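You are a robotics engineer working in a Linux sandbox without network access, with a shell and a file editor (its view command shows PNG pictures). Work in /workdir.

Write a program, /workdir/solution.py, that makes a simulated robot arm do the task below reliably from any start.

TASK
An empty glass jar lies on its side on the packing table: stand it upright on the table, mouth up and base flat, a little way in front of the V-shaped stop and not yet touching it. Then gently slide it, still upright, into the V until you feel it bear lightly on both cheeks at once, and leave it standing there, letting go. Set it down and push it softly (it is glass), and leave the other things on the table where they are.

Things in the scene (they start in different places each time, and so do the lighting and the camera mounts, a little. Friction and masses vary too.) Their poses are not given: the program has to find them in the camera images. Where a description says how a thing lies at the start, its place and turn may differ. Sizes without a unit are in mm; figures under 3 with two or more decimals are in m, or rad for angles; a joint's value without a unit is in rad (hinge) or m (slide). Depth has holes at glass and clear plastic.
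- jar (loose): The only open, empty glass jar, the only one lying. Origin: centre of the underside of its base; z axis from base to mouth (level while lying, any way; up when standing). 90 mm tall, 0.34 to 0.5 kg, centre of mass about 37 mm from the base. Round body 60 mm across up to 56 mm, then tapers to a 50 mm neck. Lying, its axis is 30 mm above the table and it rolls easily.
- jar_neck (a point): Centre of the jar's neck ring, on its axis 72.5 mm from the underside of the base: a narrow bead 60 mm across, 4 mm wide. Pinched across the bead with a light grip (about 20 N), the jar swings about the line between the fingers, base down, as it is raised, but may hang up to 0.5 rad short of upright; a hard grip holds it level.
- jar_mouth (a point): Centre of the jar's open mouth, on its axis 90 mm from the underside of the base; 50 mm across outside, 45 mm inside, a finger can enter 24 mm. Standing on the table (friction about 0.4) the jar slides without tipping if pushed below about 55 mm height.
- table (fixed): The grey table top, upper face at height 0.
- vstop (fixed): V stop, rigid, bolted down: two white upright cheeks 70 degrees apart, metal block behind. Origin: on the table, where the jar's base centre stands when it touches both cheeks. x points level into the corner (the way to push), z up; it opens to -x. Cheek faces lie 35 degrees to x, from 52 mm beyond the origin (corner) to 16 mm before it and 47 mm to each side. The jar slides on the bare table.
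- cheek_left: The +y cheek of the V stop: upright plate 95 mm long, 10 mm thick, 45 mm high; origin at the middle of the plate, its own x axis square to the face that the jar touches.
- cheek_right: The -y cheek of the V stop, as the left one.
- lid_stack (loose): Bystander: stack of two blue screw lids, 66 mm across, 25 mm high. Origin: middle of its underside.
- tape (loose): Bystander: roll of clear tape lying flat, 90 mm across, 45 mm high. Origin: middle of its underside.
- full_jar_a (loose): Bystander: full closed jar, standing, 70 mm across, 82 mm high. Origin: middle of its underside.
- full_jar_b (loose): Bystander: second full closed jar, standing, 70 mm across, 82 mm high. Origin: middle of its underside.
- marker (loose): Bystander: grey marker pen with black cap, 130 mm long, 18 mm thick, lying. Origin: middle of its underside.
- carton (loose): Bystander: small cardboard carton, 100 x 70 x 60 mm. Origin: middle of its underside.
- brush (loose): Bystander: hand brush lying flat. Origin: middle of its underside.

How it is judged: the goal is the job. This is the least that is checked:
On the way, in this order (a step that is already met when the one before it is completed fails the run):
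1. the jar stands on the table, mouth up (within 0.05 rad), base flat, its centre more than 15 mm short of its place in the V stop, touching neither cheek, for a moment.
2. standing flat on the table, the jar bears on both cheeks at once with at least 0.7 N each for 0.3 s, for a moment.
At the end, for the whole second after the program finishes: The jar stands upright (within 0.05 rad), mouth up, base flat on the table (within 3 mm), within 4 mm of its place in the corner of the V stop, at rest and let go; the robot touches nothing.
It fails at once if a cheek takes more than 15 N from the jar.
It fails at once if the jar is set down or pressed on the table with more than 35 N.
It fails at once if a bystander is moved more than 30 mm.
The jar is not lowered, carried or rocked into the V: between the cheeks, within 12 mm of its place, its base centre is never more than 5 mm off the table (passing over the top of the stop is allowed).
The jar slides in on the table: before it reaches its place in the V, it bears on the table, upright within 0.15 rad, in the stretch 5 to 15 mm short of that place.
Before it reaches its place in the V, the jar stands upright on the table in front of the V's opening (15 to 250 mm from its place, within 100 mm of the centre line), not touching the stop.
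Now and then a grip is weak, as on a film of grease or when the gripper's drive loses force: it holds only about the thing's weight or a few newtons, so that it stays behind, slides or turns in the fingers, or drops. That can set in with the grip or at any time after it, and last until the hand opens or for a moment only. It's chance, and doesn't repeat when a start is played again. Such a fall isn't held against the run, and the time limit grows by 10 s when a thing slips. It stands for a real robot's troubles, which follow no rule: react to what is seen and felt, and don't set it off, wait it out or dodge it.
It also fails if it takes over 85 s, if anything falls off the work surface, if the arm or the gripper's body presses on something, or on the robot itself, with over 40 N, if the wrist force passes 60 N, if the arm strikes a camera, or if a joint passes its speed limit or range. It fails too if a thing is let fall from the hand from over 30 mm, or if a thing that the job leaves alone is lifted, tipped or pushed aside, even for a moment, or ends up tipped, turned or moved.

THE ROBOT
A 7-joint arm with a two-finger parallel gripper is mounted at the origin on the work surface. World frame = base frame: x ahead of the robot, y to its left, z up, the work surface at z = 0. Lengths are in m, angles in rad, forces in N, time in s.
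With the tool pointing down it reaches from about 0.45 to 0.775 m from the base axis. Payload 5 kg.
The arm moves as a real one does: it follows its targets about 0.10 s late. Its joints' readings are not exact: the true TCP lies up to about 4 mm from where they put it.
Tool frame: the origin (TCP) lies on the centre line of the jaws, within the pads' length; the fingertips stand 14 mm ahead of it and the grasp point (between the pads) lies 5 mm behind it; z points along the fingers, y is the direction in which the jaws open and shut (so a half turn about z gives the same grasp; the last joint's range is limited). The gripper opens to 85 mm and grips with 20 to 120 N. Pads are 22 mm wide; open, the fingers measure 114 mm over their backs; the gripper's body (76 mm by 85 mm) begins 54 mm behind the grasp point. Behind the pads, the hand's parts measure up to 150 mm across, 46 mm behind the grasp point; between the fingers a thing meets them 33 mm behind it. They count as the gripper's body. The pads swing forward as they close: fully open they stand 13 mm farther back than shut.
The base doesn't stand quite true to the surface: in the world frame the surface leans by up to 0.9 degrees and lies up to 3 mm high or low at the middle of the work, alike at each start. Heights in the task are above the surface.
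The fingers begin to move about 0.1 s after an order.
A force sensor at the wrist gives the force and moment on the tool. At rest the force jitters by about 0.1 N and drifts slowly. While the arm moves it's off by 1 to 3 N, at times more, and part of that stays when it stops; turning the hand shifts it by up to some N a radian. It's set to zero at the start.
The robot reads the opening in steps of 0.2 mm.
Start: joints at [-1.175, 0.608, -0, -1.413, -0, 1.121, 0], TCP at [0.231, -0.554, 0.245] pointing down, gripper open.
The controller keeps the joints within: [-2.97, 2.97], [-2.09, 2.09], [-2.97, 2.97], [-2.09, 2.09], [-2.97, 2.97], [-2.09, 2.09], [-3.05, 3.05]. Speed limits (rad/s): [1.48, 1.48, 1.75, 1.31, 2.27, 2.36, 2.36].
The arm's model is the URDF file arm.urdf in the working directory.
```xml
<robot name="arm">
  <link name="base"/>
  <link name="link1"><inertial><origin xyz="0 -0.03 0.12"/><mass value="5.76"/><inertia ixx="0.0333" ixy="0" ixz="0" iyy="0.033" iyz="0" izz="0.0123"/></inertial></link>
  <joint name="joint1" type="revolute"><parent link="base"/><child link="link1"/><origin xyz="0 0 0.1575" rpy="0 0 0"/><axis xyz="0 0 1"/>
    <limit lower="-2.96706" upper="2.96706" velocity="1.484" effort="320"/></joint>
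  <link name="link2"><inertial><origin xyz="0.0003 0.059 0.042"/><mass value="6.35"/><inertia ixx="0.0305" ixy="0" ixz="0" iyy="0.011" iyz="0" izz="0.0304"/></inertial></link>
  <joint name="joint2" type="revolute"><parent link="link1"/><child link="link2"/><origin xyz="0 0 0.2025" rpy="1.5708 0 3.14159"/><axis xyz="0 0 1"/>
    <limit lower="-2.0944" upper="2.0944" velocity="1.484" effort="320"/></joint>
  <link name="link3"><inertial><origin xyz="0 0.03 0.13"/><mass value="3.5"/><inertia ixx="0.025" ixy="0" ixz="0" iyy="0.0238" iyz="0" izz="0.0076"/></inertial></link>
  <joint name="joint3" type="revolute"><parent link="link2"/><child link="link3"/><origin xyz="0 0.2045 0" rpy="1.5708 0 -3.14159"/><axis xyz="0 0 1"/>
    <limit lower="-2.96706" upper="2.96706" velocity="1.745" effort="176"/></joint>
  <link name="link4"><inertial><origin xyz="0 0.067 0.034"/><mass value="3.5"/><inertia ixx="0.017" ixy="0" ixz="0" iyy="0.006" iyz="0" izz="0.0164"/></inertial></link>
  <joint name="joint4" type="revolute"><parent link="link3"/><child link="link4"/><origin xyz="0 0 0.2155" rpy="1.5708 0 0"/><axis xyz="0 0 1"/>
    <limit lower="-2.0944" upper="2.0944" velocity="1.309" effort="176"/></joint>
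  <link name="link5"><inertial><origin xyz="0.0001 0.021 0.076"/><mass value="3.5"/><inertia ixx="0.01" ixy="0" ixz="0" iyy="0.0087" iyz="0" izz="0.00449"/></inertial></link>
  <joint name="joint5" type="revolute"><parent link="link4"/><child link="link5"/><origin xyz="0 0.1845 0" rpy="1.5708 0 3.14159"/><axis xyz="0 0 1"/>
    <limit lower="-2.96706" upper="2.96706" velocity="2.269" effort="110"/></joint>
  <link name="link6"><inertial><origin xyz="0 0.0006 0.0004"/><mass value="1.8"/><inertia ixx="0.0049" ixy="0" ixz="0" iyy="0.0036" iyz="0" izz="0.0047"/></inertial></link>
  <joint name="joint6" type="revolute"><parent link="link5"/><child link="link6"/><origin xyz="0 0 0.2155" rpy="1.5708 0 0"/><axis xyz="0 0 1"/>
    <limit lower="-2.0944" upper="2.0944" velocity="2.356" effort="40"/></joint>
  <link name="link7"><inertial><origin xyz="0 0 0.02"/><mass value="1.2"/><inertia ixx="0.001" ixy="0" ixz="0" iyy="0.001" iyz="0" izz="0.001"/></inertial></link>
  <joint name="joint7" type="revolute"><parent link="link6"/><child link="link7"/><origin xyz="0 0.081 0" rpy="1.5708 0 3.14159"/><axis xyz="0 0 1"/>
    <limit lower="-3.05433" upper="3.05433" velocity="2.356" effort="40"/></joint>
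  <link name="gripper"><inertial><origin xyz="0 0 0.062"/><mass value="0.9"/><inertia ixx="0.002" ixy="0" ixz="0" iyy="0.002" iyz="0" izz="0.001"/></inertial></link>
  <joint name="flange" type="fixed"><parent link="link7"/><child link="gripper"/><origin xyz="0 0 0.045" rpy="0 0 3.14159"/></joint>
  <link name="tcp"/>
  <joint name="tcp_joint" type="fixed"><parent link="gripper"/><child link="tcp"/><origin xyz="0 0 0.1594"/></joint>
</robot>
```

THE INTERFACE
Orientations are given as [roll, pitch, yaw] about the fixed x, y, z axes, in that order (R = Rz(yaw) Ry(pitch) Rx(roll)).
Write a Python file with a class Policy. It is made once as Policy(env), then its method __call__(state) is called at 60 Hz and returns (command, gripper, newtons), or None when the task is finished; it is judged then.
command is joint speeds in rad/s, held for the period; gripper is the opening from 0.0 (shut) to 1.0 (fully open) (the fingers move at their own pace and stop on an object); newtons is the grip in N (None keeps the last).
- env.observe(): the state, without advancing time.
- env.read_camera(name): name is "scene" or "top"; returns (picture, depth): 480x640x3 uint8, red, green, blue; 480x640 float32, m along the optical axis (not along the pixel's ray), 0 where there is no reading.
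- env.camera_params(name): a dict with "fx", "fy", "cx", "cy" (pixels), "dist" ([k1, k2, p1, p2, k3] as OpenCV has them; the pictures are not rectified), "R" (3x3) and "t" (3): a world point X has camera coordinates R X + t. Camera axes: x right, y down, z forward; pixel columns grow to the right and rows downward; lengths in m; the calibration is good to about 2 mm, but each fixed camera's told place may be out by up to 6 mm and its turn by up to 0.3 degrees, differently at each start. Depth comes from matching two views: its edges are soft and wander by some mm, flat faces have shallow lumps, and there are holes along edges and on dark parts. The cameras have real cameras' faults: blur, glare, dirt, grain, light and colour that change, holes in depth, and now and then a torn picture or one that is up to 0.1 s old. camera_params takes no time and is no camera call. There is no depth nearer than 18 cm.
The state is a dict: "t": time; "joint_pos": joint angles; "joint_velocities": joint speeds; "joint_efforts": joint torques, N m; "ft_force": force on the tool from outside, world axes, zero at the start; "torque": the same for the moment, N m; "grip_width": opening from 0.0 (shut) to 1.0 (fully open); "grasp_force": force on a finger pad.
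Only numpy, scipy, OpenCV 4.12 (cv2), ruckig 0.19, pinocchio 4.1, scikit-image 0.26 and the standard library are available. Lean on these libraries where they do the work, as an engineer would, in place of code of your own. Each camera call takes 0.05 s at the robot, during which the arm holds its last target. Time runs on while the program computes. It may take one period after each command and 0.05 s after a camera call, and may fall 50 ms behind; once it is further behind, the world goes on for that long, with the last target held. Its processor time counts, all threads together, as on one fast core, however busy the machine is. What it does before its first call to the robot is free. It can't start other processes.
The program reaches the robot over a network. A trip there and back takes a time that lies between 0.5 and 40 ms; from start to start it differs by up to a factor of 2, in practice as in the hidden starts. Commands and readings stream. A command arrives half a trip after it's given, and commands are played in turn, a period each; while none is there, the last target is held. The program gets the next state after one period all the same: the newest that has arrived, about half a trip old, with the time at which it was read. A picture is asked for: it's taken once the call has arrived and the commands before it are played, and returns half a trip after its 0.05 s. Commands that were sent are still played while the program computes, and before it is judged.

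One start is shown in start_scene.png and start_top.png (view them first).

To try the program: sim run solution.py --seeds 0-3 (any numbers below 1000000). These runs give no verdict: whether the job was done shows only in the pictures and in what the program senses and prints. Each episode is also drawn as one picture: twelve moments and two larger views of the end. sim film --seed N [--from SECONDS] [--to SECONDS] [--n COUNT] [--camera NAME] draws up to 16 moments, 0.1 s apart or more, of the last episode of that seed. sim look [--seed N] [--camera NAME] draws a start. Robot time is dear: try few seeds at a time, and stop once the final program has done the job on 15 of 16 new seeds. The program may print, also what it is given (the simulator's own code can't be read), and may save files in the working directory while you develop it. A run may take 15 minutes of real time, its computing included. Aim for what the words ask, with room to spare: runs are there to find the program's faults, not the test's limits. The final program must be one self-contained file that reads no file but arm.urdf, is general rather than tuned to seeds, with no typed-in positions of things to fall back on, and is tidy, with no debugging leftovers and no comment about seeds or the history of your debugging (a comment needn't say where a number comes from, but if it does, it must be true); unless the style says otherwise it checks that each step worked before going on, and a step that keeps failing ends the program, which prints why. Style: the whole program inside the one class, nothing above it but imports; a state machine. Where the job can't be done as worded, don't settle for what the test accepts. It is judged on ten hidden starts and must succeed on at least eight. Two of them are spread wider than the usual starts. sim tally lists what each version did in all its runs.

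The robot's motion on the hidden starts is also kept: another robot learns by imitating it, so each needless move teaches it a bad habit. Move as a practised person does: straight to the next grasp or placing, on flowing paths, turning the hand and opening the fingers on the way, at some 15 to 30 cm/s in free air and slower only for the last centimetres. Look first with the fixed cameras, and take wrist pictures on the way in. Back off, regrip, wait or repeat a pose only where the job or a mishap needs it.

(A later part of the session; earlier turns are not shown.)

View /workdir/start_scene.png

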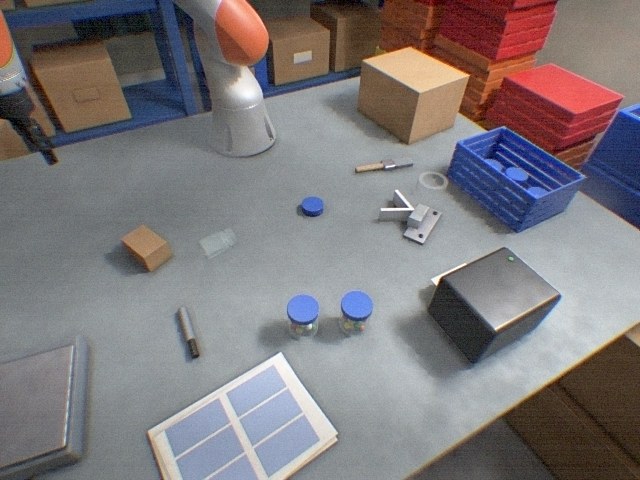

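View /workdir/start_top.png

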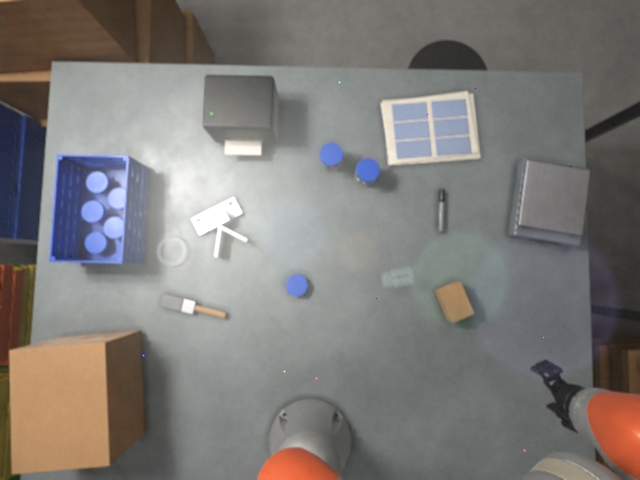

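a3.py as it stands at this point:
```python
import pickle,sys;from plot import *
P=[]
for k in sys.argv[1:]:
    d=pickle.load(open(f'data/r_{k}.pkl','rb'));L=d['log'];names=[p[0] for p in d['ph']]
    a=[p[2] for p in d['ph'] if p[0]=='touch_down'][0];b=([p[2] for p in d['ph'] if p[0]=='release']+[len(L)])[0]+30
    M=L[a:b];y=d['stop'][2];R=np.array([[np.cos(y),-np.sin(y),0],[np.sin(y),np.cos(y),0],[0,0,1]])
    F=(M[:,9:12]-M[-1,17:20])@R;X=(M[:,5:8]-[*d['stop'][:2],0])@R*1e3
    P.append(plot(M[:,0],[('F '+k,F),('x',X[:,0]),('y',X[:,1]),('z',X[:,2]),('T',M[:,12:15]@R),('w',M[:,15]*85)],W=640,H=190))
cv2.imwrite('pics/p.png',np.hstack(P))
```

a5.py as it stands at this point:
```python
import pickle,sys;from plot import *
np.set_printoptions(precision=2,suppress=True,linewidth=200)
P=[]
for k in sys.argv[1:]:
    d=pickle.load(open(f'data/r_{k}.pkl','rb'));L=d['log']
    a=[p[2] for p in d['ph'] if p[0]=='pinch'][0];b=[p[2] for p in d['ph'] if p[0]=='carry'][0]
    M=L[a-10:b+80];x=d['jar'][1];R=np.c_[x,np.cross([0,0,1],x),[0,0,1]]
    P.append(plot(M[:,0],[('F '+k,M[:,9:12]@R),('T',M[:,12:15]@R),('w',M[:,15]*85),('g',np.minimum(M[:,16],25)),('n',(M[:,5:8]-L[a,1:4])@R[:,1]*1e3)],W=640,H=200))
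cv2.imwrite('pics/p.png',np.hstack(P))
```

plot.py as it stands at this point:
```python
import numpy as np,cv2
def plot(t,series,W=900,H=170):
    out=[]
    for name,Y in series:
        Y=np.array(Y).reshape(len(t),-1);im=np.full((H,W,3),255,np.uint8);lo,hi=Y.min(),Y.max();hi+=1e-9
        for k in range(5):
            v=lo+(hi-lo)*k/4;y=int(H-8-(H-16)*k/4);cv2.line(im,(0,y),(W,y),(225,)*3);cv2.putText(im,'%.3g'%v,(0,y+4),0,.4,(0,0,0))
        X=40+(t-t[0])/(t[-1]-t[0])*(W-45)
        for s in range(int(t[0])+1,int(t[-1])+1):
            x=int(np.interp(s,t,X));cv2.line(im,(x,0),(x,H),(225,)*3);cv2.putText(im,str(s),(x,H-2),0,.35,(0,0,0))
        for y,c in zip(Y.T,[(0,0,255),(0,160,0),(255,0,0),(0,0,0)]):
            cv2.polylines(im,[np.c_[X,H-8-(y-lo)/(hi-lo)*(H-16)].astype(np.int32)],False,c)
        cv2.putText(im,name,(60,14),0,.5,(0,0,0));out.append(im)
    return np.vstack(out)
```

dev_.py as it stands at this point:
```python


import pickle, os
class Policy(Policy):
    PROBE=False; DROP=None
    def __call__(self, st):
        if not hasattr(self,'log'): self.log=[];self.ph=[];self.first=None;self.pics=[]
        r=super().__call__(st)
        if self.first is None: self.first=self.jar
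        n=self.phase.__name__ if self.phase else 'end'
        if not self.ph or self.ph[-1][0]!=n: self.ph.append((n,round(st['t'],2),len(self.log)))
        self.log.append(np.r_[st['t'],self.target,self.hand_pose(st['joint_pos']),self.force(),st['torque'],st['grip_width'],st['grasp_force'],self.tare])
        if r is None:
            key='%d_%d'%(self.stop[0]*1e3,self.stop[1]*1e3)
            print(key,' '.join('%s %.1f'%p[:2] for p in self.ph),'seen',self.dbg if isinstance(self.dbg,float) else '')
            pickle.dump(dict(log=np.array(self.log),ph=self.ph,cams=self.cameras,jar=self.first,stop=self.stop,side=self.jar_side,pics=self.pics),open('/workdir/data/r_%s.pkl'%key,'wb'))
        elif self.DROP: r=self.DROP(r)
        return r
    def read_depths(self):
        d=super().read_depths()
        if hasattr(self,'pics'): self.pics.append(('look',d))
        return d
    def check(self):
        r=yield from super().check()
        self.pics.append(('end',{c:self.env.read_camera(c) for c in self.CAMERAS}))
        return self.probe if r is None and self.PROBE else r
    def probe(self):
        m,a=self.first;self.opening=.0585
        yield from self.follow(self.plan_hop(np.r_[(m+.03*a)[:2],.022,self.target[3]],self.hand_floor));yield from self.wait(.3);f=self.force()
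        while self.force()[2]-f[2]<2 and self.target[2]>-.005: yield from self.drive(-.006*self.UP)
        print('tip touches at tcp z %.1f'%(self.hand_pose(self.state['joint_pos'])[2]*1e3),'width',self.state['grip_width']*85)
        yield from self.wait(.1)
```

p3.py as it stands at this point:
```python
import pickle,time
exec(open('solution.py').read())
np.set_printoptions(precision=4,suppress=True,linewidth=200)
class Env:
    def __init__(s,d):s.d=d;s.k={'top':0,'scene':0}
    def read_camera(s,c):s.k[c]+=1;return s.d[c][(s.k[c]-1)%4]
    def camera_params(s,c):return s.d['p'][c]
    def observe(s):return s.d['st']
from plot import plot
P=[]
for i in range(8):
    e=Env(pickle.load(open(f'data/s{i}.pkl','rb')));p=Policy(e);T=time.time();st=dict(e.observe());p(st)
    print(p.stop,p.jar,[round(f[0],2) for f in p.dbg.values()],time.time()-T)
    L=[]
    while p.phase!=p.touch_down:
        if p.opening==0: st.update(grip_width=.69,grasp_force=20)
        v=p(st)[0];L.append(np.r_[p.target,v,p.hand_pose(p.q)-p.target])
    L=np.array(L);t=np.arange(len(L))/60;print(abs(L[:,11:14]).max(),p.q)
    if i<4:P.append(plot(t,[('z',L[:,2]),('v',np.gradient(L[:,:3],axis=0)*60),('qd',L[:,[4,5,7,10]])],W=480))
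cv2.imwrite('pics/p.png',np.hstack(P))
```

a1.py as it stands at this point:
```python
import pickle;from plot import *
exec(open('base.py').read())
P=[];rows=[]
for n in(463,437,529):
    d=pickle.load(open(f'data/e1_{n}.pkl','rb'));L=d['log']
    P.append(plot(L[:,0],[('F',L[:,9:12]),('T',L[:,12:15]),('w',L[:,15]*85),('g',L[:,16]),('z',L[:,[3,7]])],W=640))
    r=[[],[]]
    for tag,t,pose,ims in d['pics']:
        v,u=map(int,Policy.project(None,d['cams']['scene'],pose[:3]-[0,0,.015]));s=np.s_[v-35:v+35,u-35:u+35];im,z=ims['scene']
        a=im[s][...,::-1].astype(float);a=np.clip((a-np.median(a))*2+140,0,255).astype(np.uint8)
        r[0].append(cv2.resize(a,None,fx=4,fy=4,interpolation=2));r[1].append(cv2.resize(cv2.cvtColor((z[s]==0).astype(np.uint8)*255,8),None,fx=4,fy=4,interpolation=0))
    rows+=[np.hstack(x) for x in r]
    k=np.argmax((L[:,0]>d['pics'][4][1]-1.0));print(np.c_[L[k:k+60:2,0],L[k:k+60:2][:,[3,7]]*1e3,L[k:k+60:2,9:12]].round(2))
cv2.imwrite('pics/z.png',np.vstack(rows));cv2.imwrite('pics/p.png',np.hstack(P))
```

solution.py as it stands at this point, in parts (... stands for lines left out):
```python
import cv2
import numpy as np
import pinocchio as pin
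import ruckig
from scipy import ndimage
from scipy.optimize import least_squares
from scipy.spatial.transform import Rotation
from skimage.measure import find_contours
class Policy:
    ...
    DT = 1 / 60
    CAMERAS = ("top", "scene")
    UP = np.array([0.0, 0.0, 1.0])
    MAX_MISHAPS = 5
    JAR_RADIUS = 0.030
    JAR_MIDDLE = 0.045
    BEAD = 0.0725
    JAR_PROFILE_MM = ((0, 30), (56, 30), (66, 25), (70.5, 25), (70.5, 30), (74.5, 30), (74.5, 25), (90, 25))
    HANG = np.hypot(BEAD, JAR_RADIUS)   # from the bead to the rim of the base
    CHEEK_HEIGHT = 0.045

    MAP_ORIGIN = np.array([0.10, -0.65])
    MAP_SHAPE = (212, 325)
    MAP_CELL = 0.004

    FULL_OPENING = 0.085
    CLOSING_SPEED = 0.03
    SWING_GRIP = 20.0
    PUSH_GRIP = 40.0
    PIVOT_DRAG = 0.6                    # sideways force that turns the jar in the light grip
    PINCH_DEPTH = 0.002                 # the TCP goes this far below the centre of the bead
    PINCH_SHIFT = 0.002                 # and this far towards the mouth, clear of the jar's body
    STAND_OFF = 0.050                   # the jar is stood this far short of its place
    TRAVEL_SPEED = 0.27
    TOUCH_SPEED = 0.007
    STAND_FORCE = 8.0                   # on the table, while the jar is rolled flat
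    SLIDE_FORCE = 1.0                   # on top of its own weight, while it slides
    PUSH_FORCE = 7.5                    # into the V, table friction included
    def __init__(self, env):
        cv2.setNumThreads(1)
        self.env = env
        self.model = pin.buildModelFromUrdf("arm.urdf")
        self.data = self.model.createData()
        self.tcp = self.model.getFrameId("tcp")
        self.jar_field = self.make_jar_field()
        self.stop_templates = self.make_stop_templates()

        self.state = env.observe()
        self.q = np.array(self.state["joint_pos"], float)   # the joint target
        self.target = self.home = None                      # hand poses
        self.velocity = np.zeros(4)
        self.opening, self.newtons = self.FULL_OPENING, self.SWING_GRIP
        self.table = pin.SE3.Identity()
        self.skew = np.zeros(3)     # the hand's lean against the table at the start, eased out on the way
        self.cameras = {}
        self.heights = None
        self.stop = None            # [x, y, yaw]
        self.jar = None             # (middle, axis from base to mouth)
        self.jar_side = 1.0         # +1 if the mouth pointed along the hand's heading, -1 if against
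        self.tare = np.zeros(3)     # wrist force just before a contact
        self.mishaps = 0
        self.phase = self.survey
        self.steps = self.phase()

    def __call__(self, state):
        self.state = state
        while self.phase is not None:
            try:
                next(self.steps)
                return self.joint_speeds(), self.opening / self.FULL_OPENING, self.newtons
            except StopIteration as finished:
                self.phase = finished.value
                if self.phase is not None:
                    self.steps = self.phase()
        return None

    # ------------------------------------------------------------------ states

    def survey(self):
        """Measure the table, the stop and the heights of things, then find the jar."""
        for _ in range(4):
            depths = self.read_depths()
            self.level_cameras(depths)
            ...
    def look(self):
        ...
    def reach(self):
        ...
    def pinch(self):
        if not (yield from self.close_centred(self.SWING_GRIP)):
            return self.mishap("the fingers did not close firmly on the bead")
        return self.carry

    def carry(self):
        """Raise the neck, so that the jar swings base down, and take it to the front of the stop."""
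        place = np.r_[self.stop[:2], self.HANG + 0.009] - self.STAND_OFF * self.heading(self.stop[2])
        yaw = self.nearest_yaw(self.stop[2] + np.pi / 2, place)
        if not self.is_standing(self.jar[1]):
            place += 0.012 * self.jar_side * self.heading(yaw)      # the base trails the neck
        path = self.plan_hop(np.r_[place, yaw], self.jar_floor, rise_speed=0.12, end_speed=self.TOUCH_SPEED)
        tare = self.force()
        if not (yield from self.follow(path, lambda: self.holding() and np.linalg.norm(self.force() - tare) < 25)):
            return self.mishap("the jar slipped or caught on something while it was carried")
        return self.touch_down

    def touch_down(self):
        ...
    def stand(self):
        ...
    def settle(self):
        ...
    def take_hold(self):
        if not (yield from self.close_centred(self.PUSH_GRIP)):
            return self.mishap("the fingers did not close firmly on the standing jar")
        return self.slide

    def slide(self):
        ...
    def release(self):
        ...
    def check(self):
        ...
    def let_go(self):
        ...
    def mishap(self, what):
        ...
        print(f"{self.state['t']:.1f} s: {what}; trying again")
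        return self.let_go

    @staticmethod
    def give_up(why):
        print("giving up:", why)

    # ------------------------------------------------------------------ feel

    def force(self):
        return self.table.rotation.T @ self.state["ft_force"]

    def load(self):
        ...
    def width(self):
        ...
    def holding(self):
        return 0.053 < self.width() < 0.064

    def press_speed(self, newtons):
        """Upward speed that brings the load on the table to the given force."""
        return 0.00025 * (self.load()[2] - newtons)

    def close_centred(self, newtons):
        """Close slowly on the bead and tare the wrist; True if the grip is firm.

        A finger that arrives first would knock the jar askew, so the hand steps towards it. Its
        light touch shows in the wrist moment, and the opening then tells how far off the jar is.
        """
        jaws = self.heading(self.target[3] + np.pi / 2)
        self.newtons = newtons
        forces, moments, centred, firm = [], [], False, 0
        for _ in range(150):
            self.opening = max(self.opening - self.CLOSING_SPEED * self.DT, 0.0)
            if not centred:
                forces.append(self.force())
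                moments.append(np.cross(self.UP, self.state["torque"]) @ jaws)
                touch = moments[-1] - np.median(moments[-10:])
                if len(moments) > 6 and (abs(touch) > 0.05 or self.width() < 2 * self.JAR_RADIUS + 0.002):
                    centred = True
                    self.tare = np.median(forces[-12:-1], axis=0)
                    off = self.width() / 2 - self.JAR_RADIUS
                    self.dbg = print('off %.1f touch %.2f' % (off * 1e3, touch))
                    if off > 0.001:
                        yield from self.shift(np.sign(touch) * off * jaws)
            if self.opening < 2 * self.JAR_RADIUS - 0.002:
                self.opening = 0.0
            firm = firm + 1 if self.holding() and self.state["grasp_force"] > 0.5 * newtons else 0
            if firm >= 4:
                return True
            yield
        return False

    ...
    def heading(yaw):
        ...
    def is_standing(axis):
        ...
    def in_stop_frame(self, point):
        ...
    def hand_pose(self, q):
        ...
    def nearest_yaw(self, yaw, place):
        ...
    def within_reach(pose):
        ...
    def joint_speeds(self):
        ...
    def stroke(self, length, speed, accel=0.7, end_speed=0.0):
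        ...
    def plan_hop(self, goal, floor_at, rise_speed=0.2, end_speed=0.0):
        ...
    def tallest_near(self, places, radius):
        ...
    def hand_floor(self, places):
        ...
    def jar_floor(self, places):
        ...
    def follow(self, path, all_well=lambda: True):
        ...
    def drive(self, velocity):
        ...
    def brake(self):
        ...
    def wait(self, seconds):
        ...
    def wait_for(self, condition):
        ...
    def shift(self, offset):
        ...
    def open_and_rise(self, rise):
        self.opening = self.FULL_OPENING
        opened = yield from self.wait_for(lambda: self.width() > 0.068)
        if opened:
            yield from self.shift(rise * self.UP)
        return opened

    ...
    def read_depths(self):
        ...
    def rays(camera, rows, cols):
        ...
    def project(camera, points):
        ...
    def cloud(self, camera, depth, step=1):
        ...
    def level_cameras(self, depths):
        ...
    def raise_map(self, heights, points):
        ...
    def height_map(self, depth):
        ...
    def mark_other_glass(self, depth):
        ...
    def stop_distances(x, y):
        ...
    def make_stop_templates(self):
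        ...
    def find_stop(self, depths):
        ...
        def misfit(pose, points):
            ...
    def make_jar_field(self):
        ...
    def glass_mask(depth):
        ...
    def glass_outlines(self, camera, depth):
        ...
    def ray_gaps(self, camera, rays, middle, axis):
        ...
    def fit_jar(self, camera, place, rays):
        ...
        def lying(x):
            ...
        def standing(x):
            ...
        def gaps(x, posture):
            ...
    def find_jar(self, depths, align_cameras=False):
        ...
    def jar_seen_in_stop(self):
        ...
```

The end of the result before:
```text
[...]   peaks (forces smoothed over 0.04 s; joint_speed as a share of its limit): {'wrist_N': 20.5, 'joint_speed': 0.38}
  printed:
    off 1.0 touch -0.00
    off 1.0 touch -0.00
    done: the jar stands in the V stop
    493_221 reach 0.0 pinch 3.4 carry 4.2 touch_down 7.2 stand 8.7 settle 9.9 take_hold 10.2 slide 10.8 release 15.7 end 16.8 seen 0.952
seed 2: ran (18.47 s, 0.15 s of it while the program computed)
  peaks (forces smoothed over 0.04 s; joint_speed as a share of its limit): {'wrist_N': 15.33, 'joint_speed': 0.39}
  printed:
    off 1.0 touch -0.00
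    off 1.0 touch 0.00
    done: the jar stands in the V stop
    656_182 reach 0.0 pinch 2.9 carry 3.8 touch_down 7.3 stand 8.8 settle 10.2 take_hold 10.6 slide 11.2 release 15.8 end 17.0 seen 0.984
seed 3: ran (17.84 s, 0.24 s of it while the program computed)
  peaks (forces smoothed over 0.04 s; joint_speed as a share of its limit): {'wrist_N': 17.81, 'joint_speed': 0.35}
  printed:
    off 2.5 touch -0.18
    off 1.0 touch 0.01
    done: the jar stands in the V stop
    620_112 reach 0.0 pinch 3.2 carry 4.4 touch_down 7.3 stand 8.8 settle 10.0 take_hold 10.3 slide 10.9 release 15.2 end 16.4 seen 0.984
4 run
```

```bash
cd /workdir; sed -i 's/W=640,H=190/W=1920\/\/(len(sys.argv)-1),H=190/; s/M\[-1,17:20\]/M[30,9:12]/' a3.py; python3 a3.py 561_273 493_221 656_182 620_112; cp pics/p.png pics/p2.png; sed -i 's/W=640/W=480/' a5.py; python3 a5.py 561_273 493_221 656_182 620_112
```

View /workdir/pics/p2.png

View /workdir/pics/p.png

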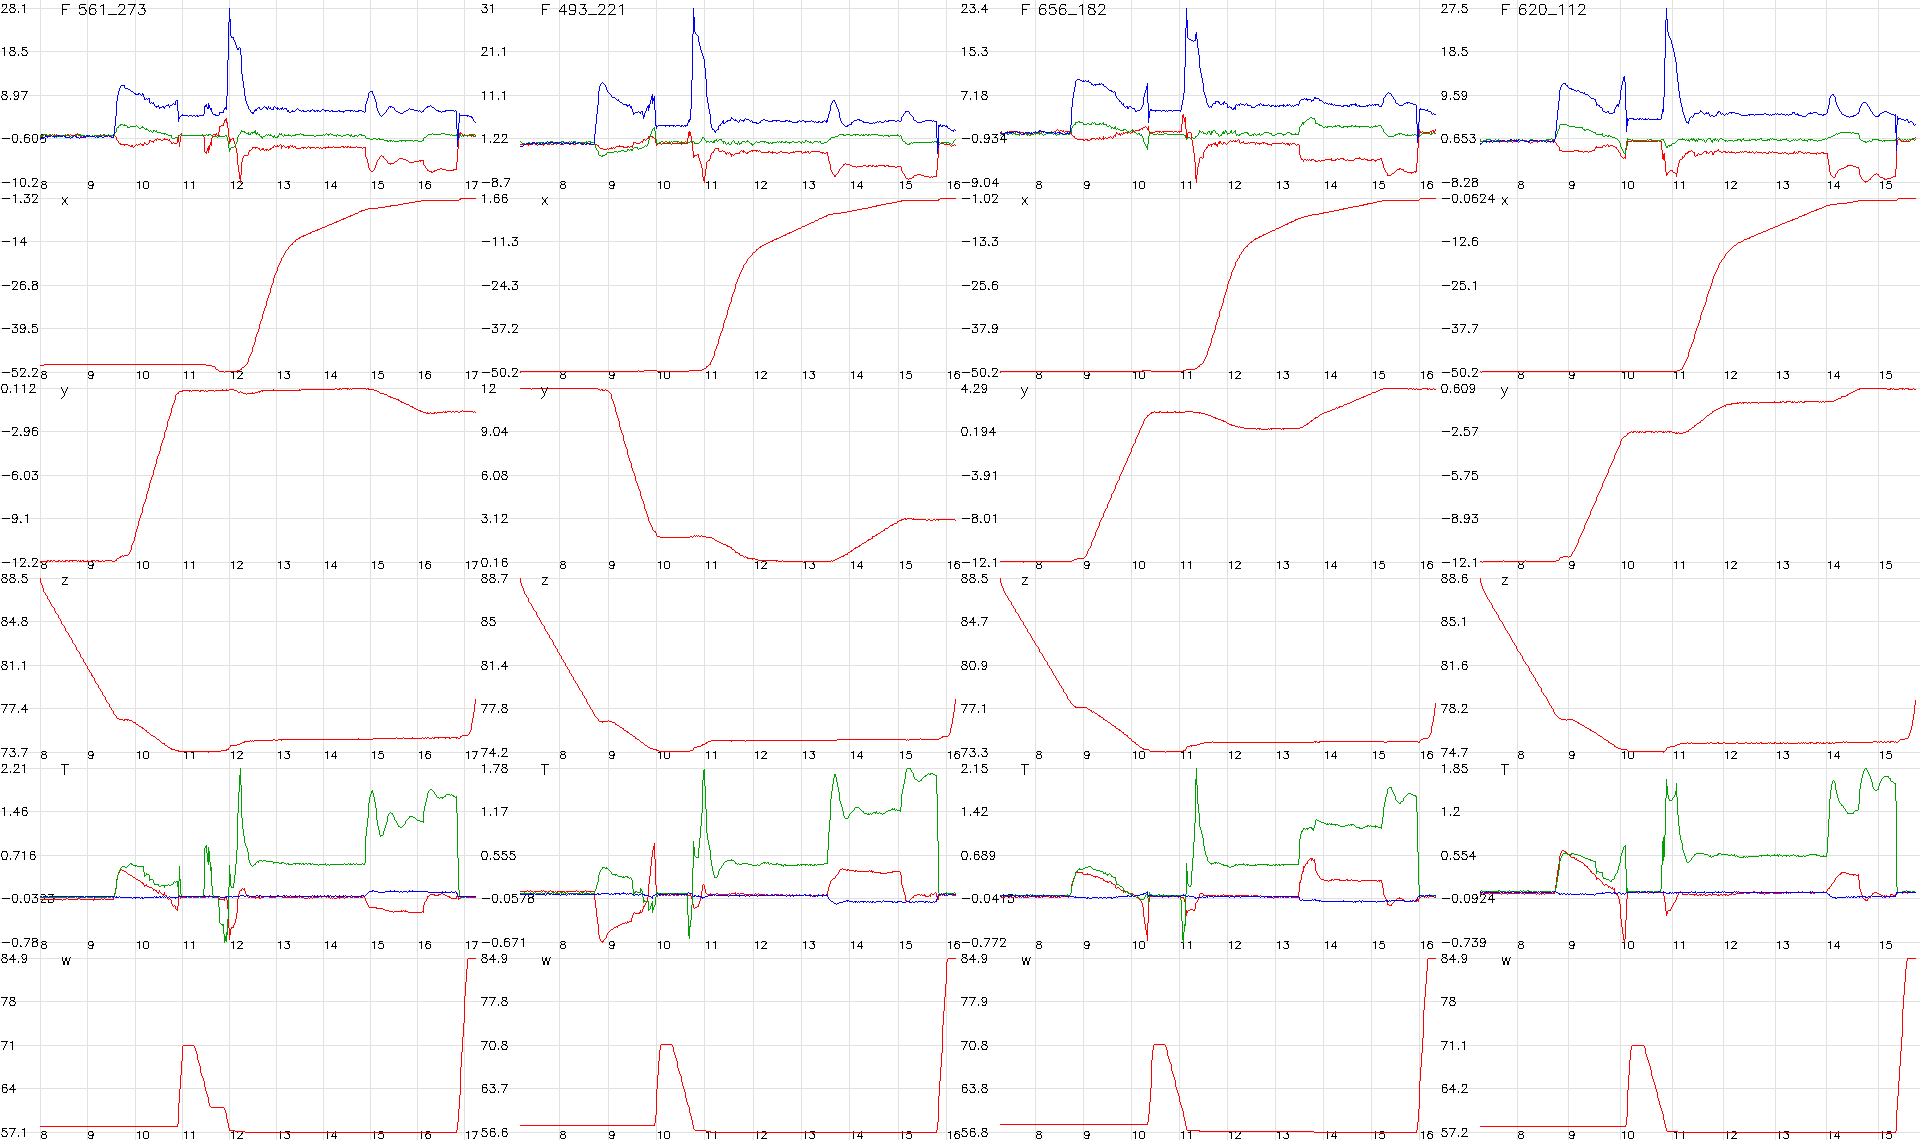

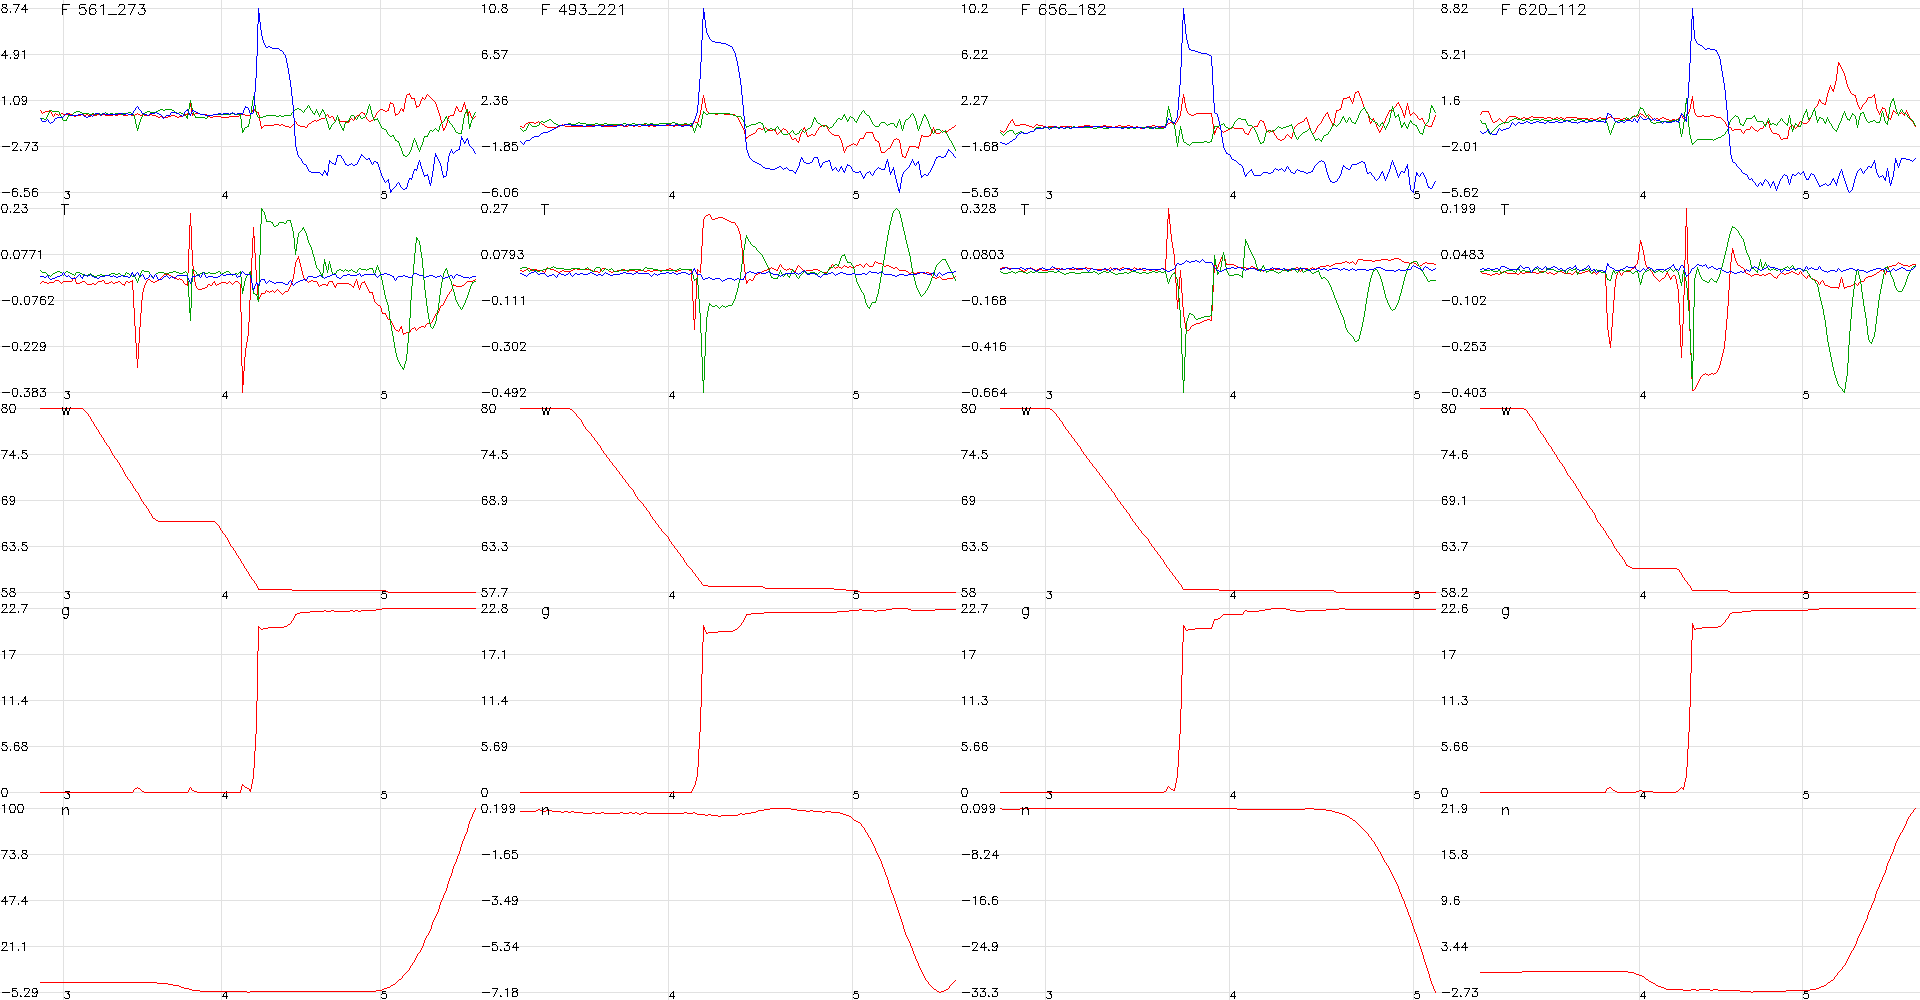

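```bash
cd /workdir; cp solution.py v2.py; cat > ed.py <<'E'
s=open('solution.py').read()
def sub(a,b,new):
    global s
    i=s.index(a);j=s.index(b,i);s=s[:i]+new+s[j:]
def rep(a,b):
    global s
    assert s.count(a)==1,a
    s=s.replace(a,b)
def save(): open('solution.py','w').write(s)
E
python3 - <<'E'
exec(open('ed.py').read())
sub("    def close_centred(","    # ---------",'''    def close_gently(self):
        """Close on the bead, slowly enough not to knock the jar askew; True if the grip is firm."""
        forces, firm = [], 0
        for _ in range(100):
            self.opening -= self.CLOSING_SPEED * self.DT
            if self.opening < 2 * self.JAR_RADIUS - 0.002:
                self.opening = 0.0
            if self.width() > 2 * self.JAR_RADIUS + 0.002:
                forces.append(self.force())
                self.tare = np.median(forces[-20:], axis=0)
            firm = firm + 1 if self.holding() and self.state["grasp_force"] > 0.5 * self.GRIP_FORCE else 0
            if firm >= 4:
                return True
            yield
        return False

''')
rep("close_centred(self.SWING_GRIP)","close_gently()");rep("close_centred(self.PUSH_GRIP)","close_gently()")
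rep("    SWING_GRIP = 20.0\n    PUSH_GRIP = 40.0\n","    GRIP_FORCE = 20.0\n")
rep("self.FULL_OPENING, self.newtons","self.FULL_OPENING, self.GRIP_FORCE")
rep("self.opening, self.newtons = self.FULL_OPENING, self.SWING_GRIP","self.opening = self.FULL_OPENING")
rep("PINCH_DEPTH = 0.002","PINCH_DEPTH = 0.004")
rep("PINCH_SHIFT = 0.002","PINCH_SHIFT = 0.001")
rep("self.HANG + 0.009]","self.HANG + 0.007]")
save()
s=open('dev_.py').read()
rep("            pickle.dump(","            self.summary()\n            pickle.dump(")
s+='''    def summary(self):
        L=np.array(self.log);ph=self.ph
        for (n,t,a),(_,_,b) in zip(ph,ph[1:]):
            M=L[a:b]
            if len(M)<2: continue
            if n in('pinch','take_hold'):
                k=np.argmax(M[:,16]>.05);print('  %s: off %.1f w %.1f Fz %.1f'%(n,M[k,15]*42.5-29.75,M[-1,15]*85,M[:,11].max()),end=';')
            if n=='stand':
                print(' stand: w %.1f z %.1f>%.1f travel %.1f Nmax %.1f'%(M[0,15]*85,M[0,7]*1e3,L[b+8,7]*1e3,np.linalg.norm(M[-1,1:3]-M[0,1:3])*1e3,L[a:b+10,11].max()-M[0,19]),end=';')
            if n=='settle':
                T=L[a+14:b+10,12:14];print(' bump %.2f'%abs(T-np.median(T,0)).max(),end=';')
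            if n=='slide':
                F=M[:,9:12]-M[:,17:20];h=self.heading(self.stop[2]);e=F[-36:].mean(0)
                print(' slide: end',(self.in_stop_frame(M[-1,5:7])*1e3).round(1),'pmax %.1f fric %.1f side %.1f dz %.1f minpress %.1f'%(max(-F@h),np.median(-F[40:100]@h),e@np.cross(self.UP,h),(M[-1,7]-M[min(30,len(M)-1),7])*1e3,F[40:,2].min() if len(F)>41 else 0))
'''
open('dev_.py','w').write(s)
E
cat > rd.sh <<'E'
#!/bin/bash
(cat solution.py dev_.py; echo -e "$2") > $3dev.py; sim run $3dev.py --seeds $1 | grep -v -e drawn -e printed: -e ' run$'
E
chmod +x rd.sh; ./rd.sh 0 ""; ./rd.sh 1 "Policy.PINCH_DEPTH=.009";  ./rd.sh 1 "Policy.PINCH_SHIFT=.006"; ./rd.sh 2 "Policy.PINCH_SHIFT=-.004"
```

```text
seed 0: ran (18.09 s, 0.12 s of it while the program computed)
  peaks (forces smoothed over 0.04 s; joint_speed as a share of its limit): {'wrist_N': 10.85, 'joint_speed': 0.4}
    done: the jar stands in the V stop
    561_273 reach 0.0 pinch 2.9 carry 3.8 touch_down 7.5 stand 9.1 settle 10.3 take_hold 10.7 slide 11.3 release 15.5 end 16.6 seen 0.984
      pinch: off 5.5 w 58.3 Fz 8.7; stand: w 58.2 z 74.7>71.7 travel 11.9 Nmax 10.9; bump 0.02;  take_hold: off 2.7 w 58.3 Fz 16.2; slide: end [-1.8 -0.7] pmax 7.9 fric 2.6 side 0.1 dz 0.3 minpress 0.8
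seed 1: ran (19.56 s, 0.25 s of it while the program computed)
  peaks (forces smoothed over 0.04 s; joint_speed as a share of its limit): {'wrist_N': 12.16, 'joint_speed': 0.38}
    done: the jar stands in the V stop
    493_221 reach 0.0 pinch 3.4 carry 4.3 touch_down 7.3 stand 9.5 settle 10.8 take_hold 11.2 slide 11.8 release 16.9 end 18.1 seen 0.952
      pinch: off 0.2 w 58.5 Fz 9.5; stand: w 58.0 z 70.8>67.0 travel 15.0 Nmax 13.4; bump 0.01;  take_hold: off 0.4 w 58.3 Fz 15.0; slide: end [0.8 2.4] pmax 8.1 fric 2.0 side -0.2 dz 0.1 minpress -0.0
seed 1: ran (36.81 s, 0.61 s of it while the program computed)
  peaks (forces smoothed over 0.04 s; joint_speed as a share of its limit): {'wrist_N': 6.67, 'joint_speed': 0.36}
    5.0 s: the fingers did not close firmly on the bead; trying again
    11.2 s: the fingers did not close firmly on the bead; trying again
    17.2 s: the fingers did not close firmly on the bead; trying again
    23.2 s: the fingers did not close firmly on the bead; trying again
    29.3 s: the fingers did not close firmly on the bead; trying again
    giving up: the fingers did not close firmly on the bead, and too many tries have failed
    493_221 reach 0.0 pinch 3.3 let_go 5.0 look 6.7 reach 7.3 pinch 9.5 let_go 11.2 look 12.9 reach 13.5 pinch 15.6 let_go 17.2 look 19.0 reach 19.5 pinch 21.6 let_go 23.2 look 25.0 reach 25.5 pinch 27.6 let_go 29.3 look 31.1 reach 31.6 pinch 33.8 end 35.5 seen 
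      pinch: off 0.2 w 49.5 Fz 8.0;  pinch: off -1.7 w 50.8 Fz 7.5;  pinch: off -2.8 w 51.4 Fz 7.4;  pinch: off -2.8 w 51.7 Fz 8.6;  pinch: off -1.7 w 52.1 Fz 9.2;  pinch: off -2.8 w 52.2 Fz 7.5;
seed 2: stopped at 85.00 s: out of time (85.0 s, 1.41 s of it while the program computed)
  peaks (forces smoothed over 0.04 s; joint_speed as a share of its limit): {'wrist_N': 13.35, 'joint_speed': 0.38}
    16.1 s: the jar did not swing base down; trying again
    31.4 s: the jar did not swing base down; trying again
    46.5 s: the jar did not swing base down; trying again
    61.6 s: the jar did not swing base down; trying again
    76.8 s: the jar did not swing base down; trying again
```

```bash
cd /workdir; cat > p4.py <<'E'
exec(open('p3.py').read().split('from plot')[0])
from plot import *
S=[]
for i in range(8):
    e=Env(pickle.load(open(f'data/s{i}.pkl','rb')));p=Policy(e);d=p.read_depths();p.level_cameras(d);p.find_jar(d);J=p.dbg;o={}
    for n,c in p.cameras.items():
        P=p.cloud(c,d[n]);P=P@p.table.rotation.T+p.table.translation;h=P[:,2]-p.table.translation[2]
        k=(np.hypot(P[:,0],P[:,1])<.16)&(h>.005)&(h<.2);o[n]=np.c_[P[k,:2],h[k]]
    S.append((o,{n:J[n][1] for n in J}))
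pickle.dump(S,open('data/base.pkl','wb'))
im=np.full((900,1800,3),255,np.uint8)
for j,n in enumerate(('top','scene')):
    P=S[0][0][n]
    for x,y,z in P:
        cv2.circle(im,(int(j*900+np.hypot(x,y)*2500),int(880-z*4000)),1,(0,0,0))
        cv2.circle(im,(int(j*900+660+y*1600),int(300+x*1600)),1,(int(z*1200),0,255-int(z*1200)))
cv2.imwrite('pics/z.png',im)
for lo,hi in((.02,.11),(.03,.14)):
  print()
  for o,J in S:
    r=[]
    for n in o:
        P=o[n];P=P[(P[:,2]>lo)&(P[:,2]<hi)]
        f=least_squares(lambda x:np.hypot(P[:,0]-x[0],P[:,1]-x[1])-np.polyval(x[2:],P[:,2]-.07),[0,0,0,0,.1],loss='cauchy',f_scale=.002);r.append(f.x)
    print((r[0][[0,1,4]]*1e3).round(1),(r[1][[0,1,4]]*1e3).round(1),r[0][2:4],r[1][2:4],'base diff',((r[0]-r[1])[:2]*1e3).round(1),'jar diff',((J['top']-J['scene'])[:2]*1e3).round(1))
E
python3 p4.py
```

View /workdir/pics/z.png

```text

[  5.6   4.5 102. ] [  2.2  -0.5 101. ] [ 0.491  -0.2704] [ 1.2342 -0.2787] base diff [3.4 4.9] jar diff [1.  5.3]
[ -1.3   8.3 101.5] [ -1.    1.1 102.3] [ 1.5734 -0.2707] [ 0.7959 -0.256 ] base diff [-0.3  7.1] jar diff [-0.8  6.5]
[  6.9   4.2 102.2] [  0.1   3.1 103. ] [ 0.6109 -0.2882] [ 0.4154 -0.2775] base diff [6.8 1.1] jar diff [5.6 2.2]
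[  1.7  -3.3 103.3] [ -2.7  -2.  101.7] [ 0.0455 -0.286 ] [ 1.3124 -0.2953] base diff [ 4.4 -1.4] jar diff [ 3.8 -2.8]
[ -5.3   3.3 103.8] [ -6.   -1.9 102.3] [ 0.6983 -0.2831] [ 0.7944 -0.2589] base diff [0.7 5.2] jar diff [-0.5  2.6]
[ -2.3   2.7 103.8] [  3.9  -5.3 101.4] [ 0.2429 -0.2772] [ 0.4142 -0.284 ] base diff [-6.2  8. ] jar diff [-4.9  2.2]
[ -2.3  -1.7 102.9] [  4.2  -6.5 101.3] [-0.018  -0.3024] [ 0.6646 -0.3026] base diff [-6.5  4.8] jar diff [-4.7  3.4]
[ -3.7  -3.1 101.6] [ 8.5 -0.4 99.2] [ 0.9449 -0.291 ] [ 0.7322 -0.3121] base diff [-12.1  -2.6] jar diff [-7.  -1.4]

[  5.8   4.3 101.7] [  1.7  -0.3 101.4] [ 0.6932 -0.272 ] [ 1.2432 -0.2835] base diff [4.1 4.6] jar diff [1.  5.3]
[ -1.    8.3 101.5] [ -0.2   1.2 101.8] [ 1.2839 -0.2774] [ 0.8941 -0.256 ] base diff [-0.8  7.1] jar diff [-0.8  6.5]
[  6.7   4.  102.1] [ -1.1   3.3 103.7] [ 0.8836 -0.2883] [ 0.5521 -0.2762] base diff [7.9 0.7] jar diff [5.6 2.2]
[  1.3  -3.1 103.2] [ -1.8  -1.7 101.2] [ 0.664  -0.2828] [ 1.3024 -0.3004] base diff [ 3.1 -1.3] jar diff [ 3.8 -2.8]
[ -5.3   3.5 103.7] [ -6.3  -1.8 102.6] [ 0.9818 -0.2836] [ 0.6755 -0.2577] base diff [1.  5.3] jar diff [-0.5  2.6]
[ -2.5   2.7 103.8] [  4.1  -5.6 100.9] [ 0.592  -0.2753] [ 0.7099 -0.2757] base diff [-6.6  8.3] jar diff [-4.9  2.2]
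[ -3.   -1.5 102.9] [  4.3  -6.3 101.1] [ 1.0391 -0.292 ] [ 1.1985 -0.3024] base diff [-7.3  4.8] jar diff [-4.7  3.4]
[ -3.6  -3.1 101.4] [ 7.6  0.2 99.8] [ 1.299  -0.2942] [ 1.0971 -0.3132] base diff [-11.2  -3.4] jar diff [-7.  -1.4]
```

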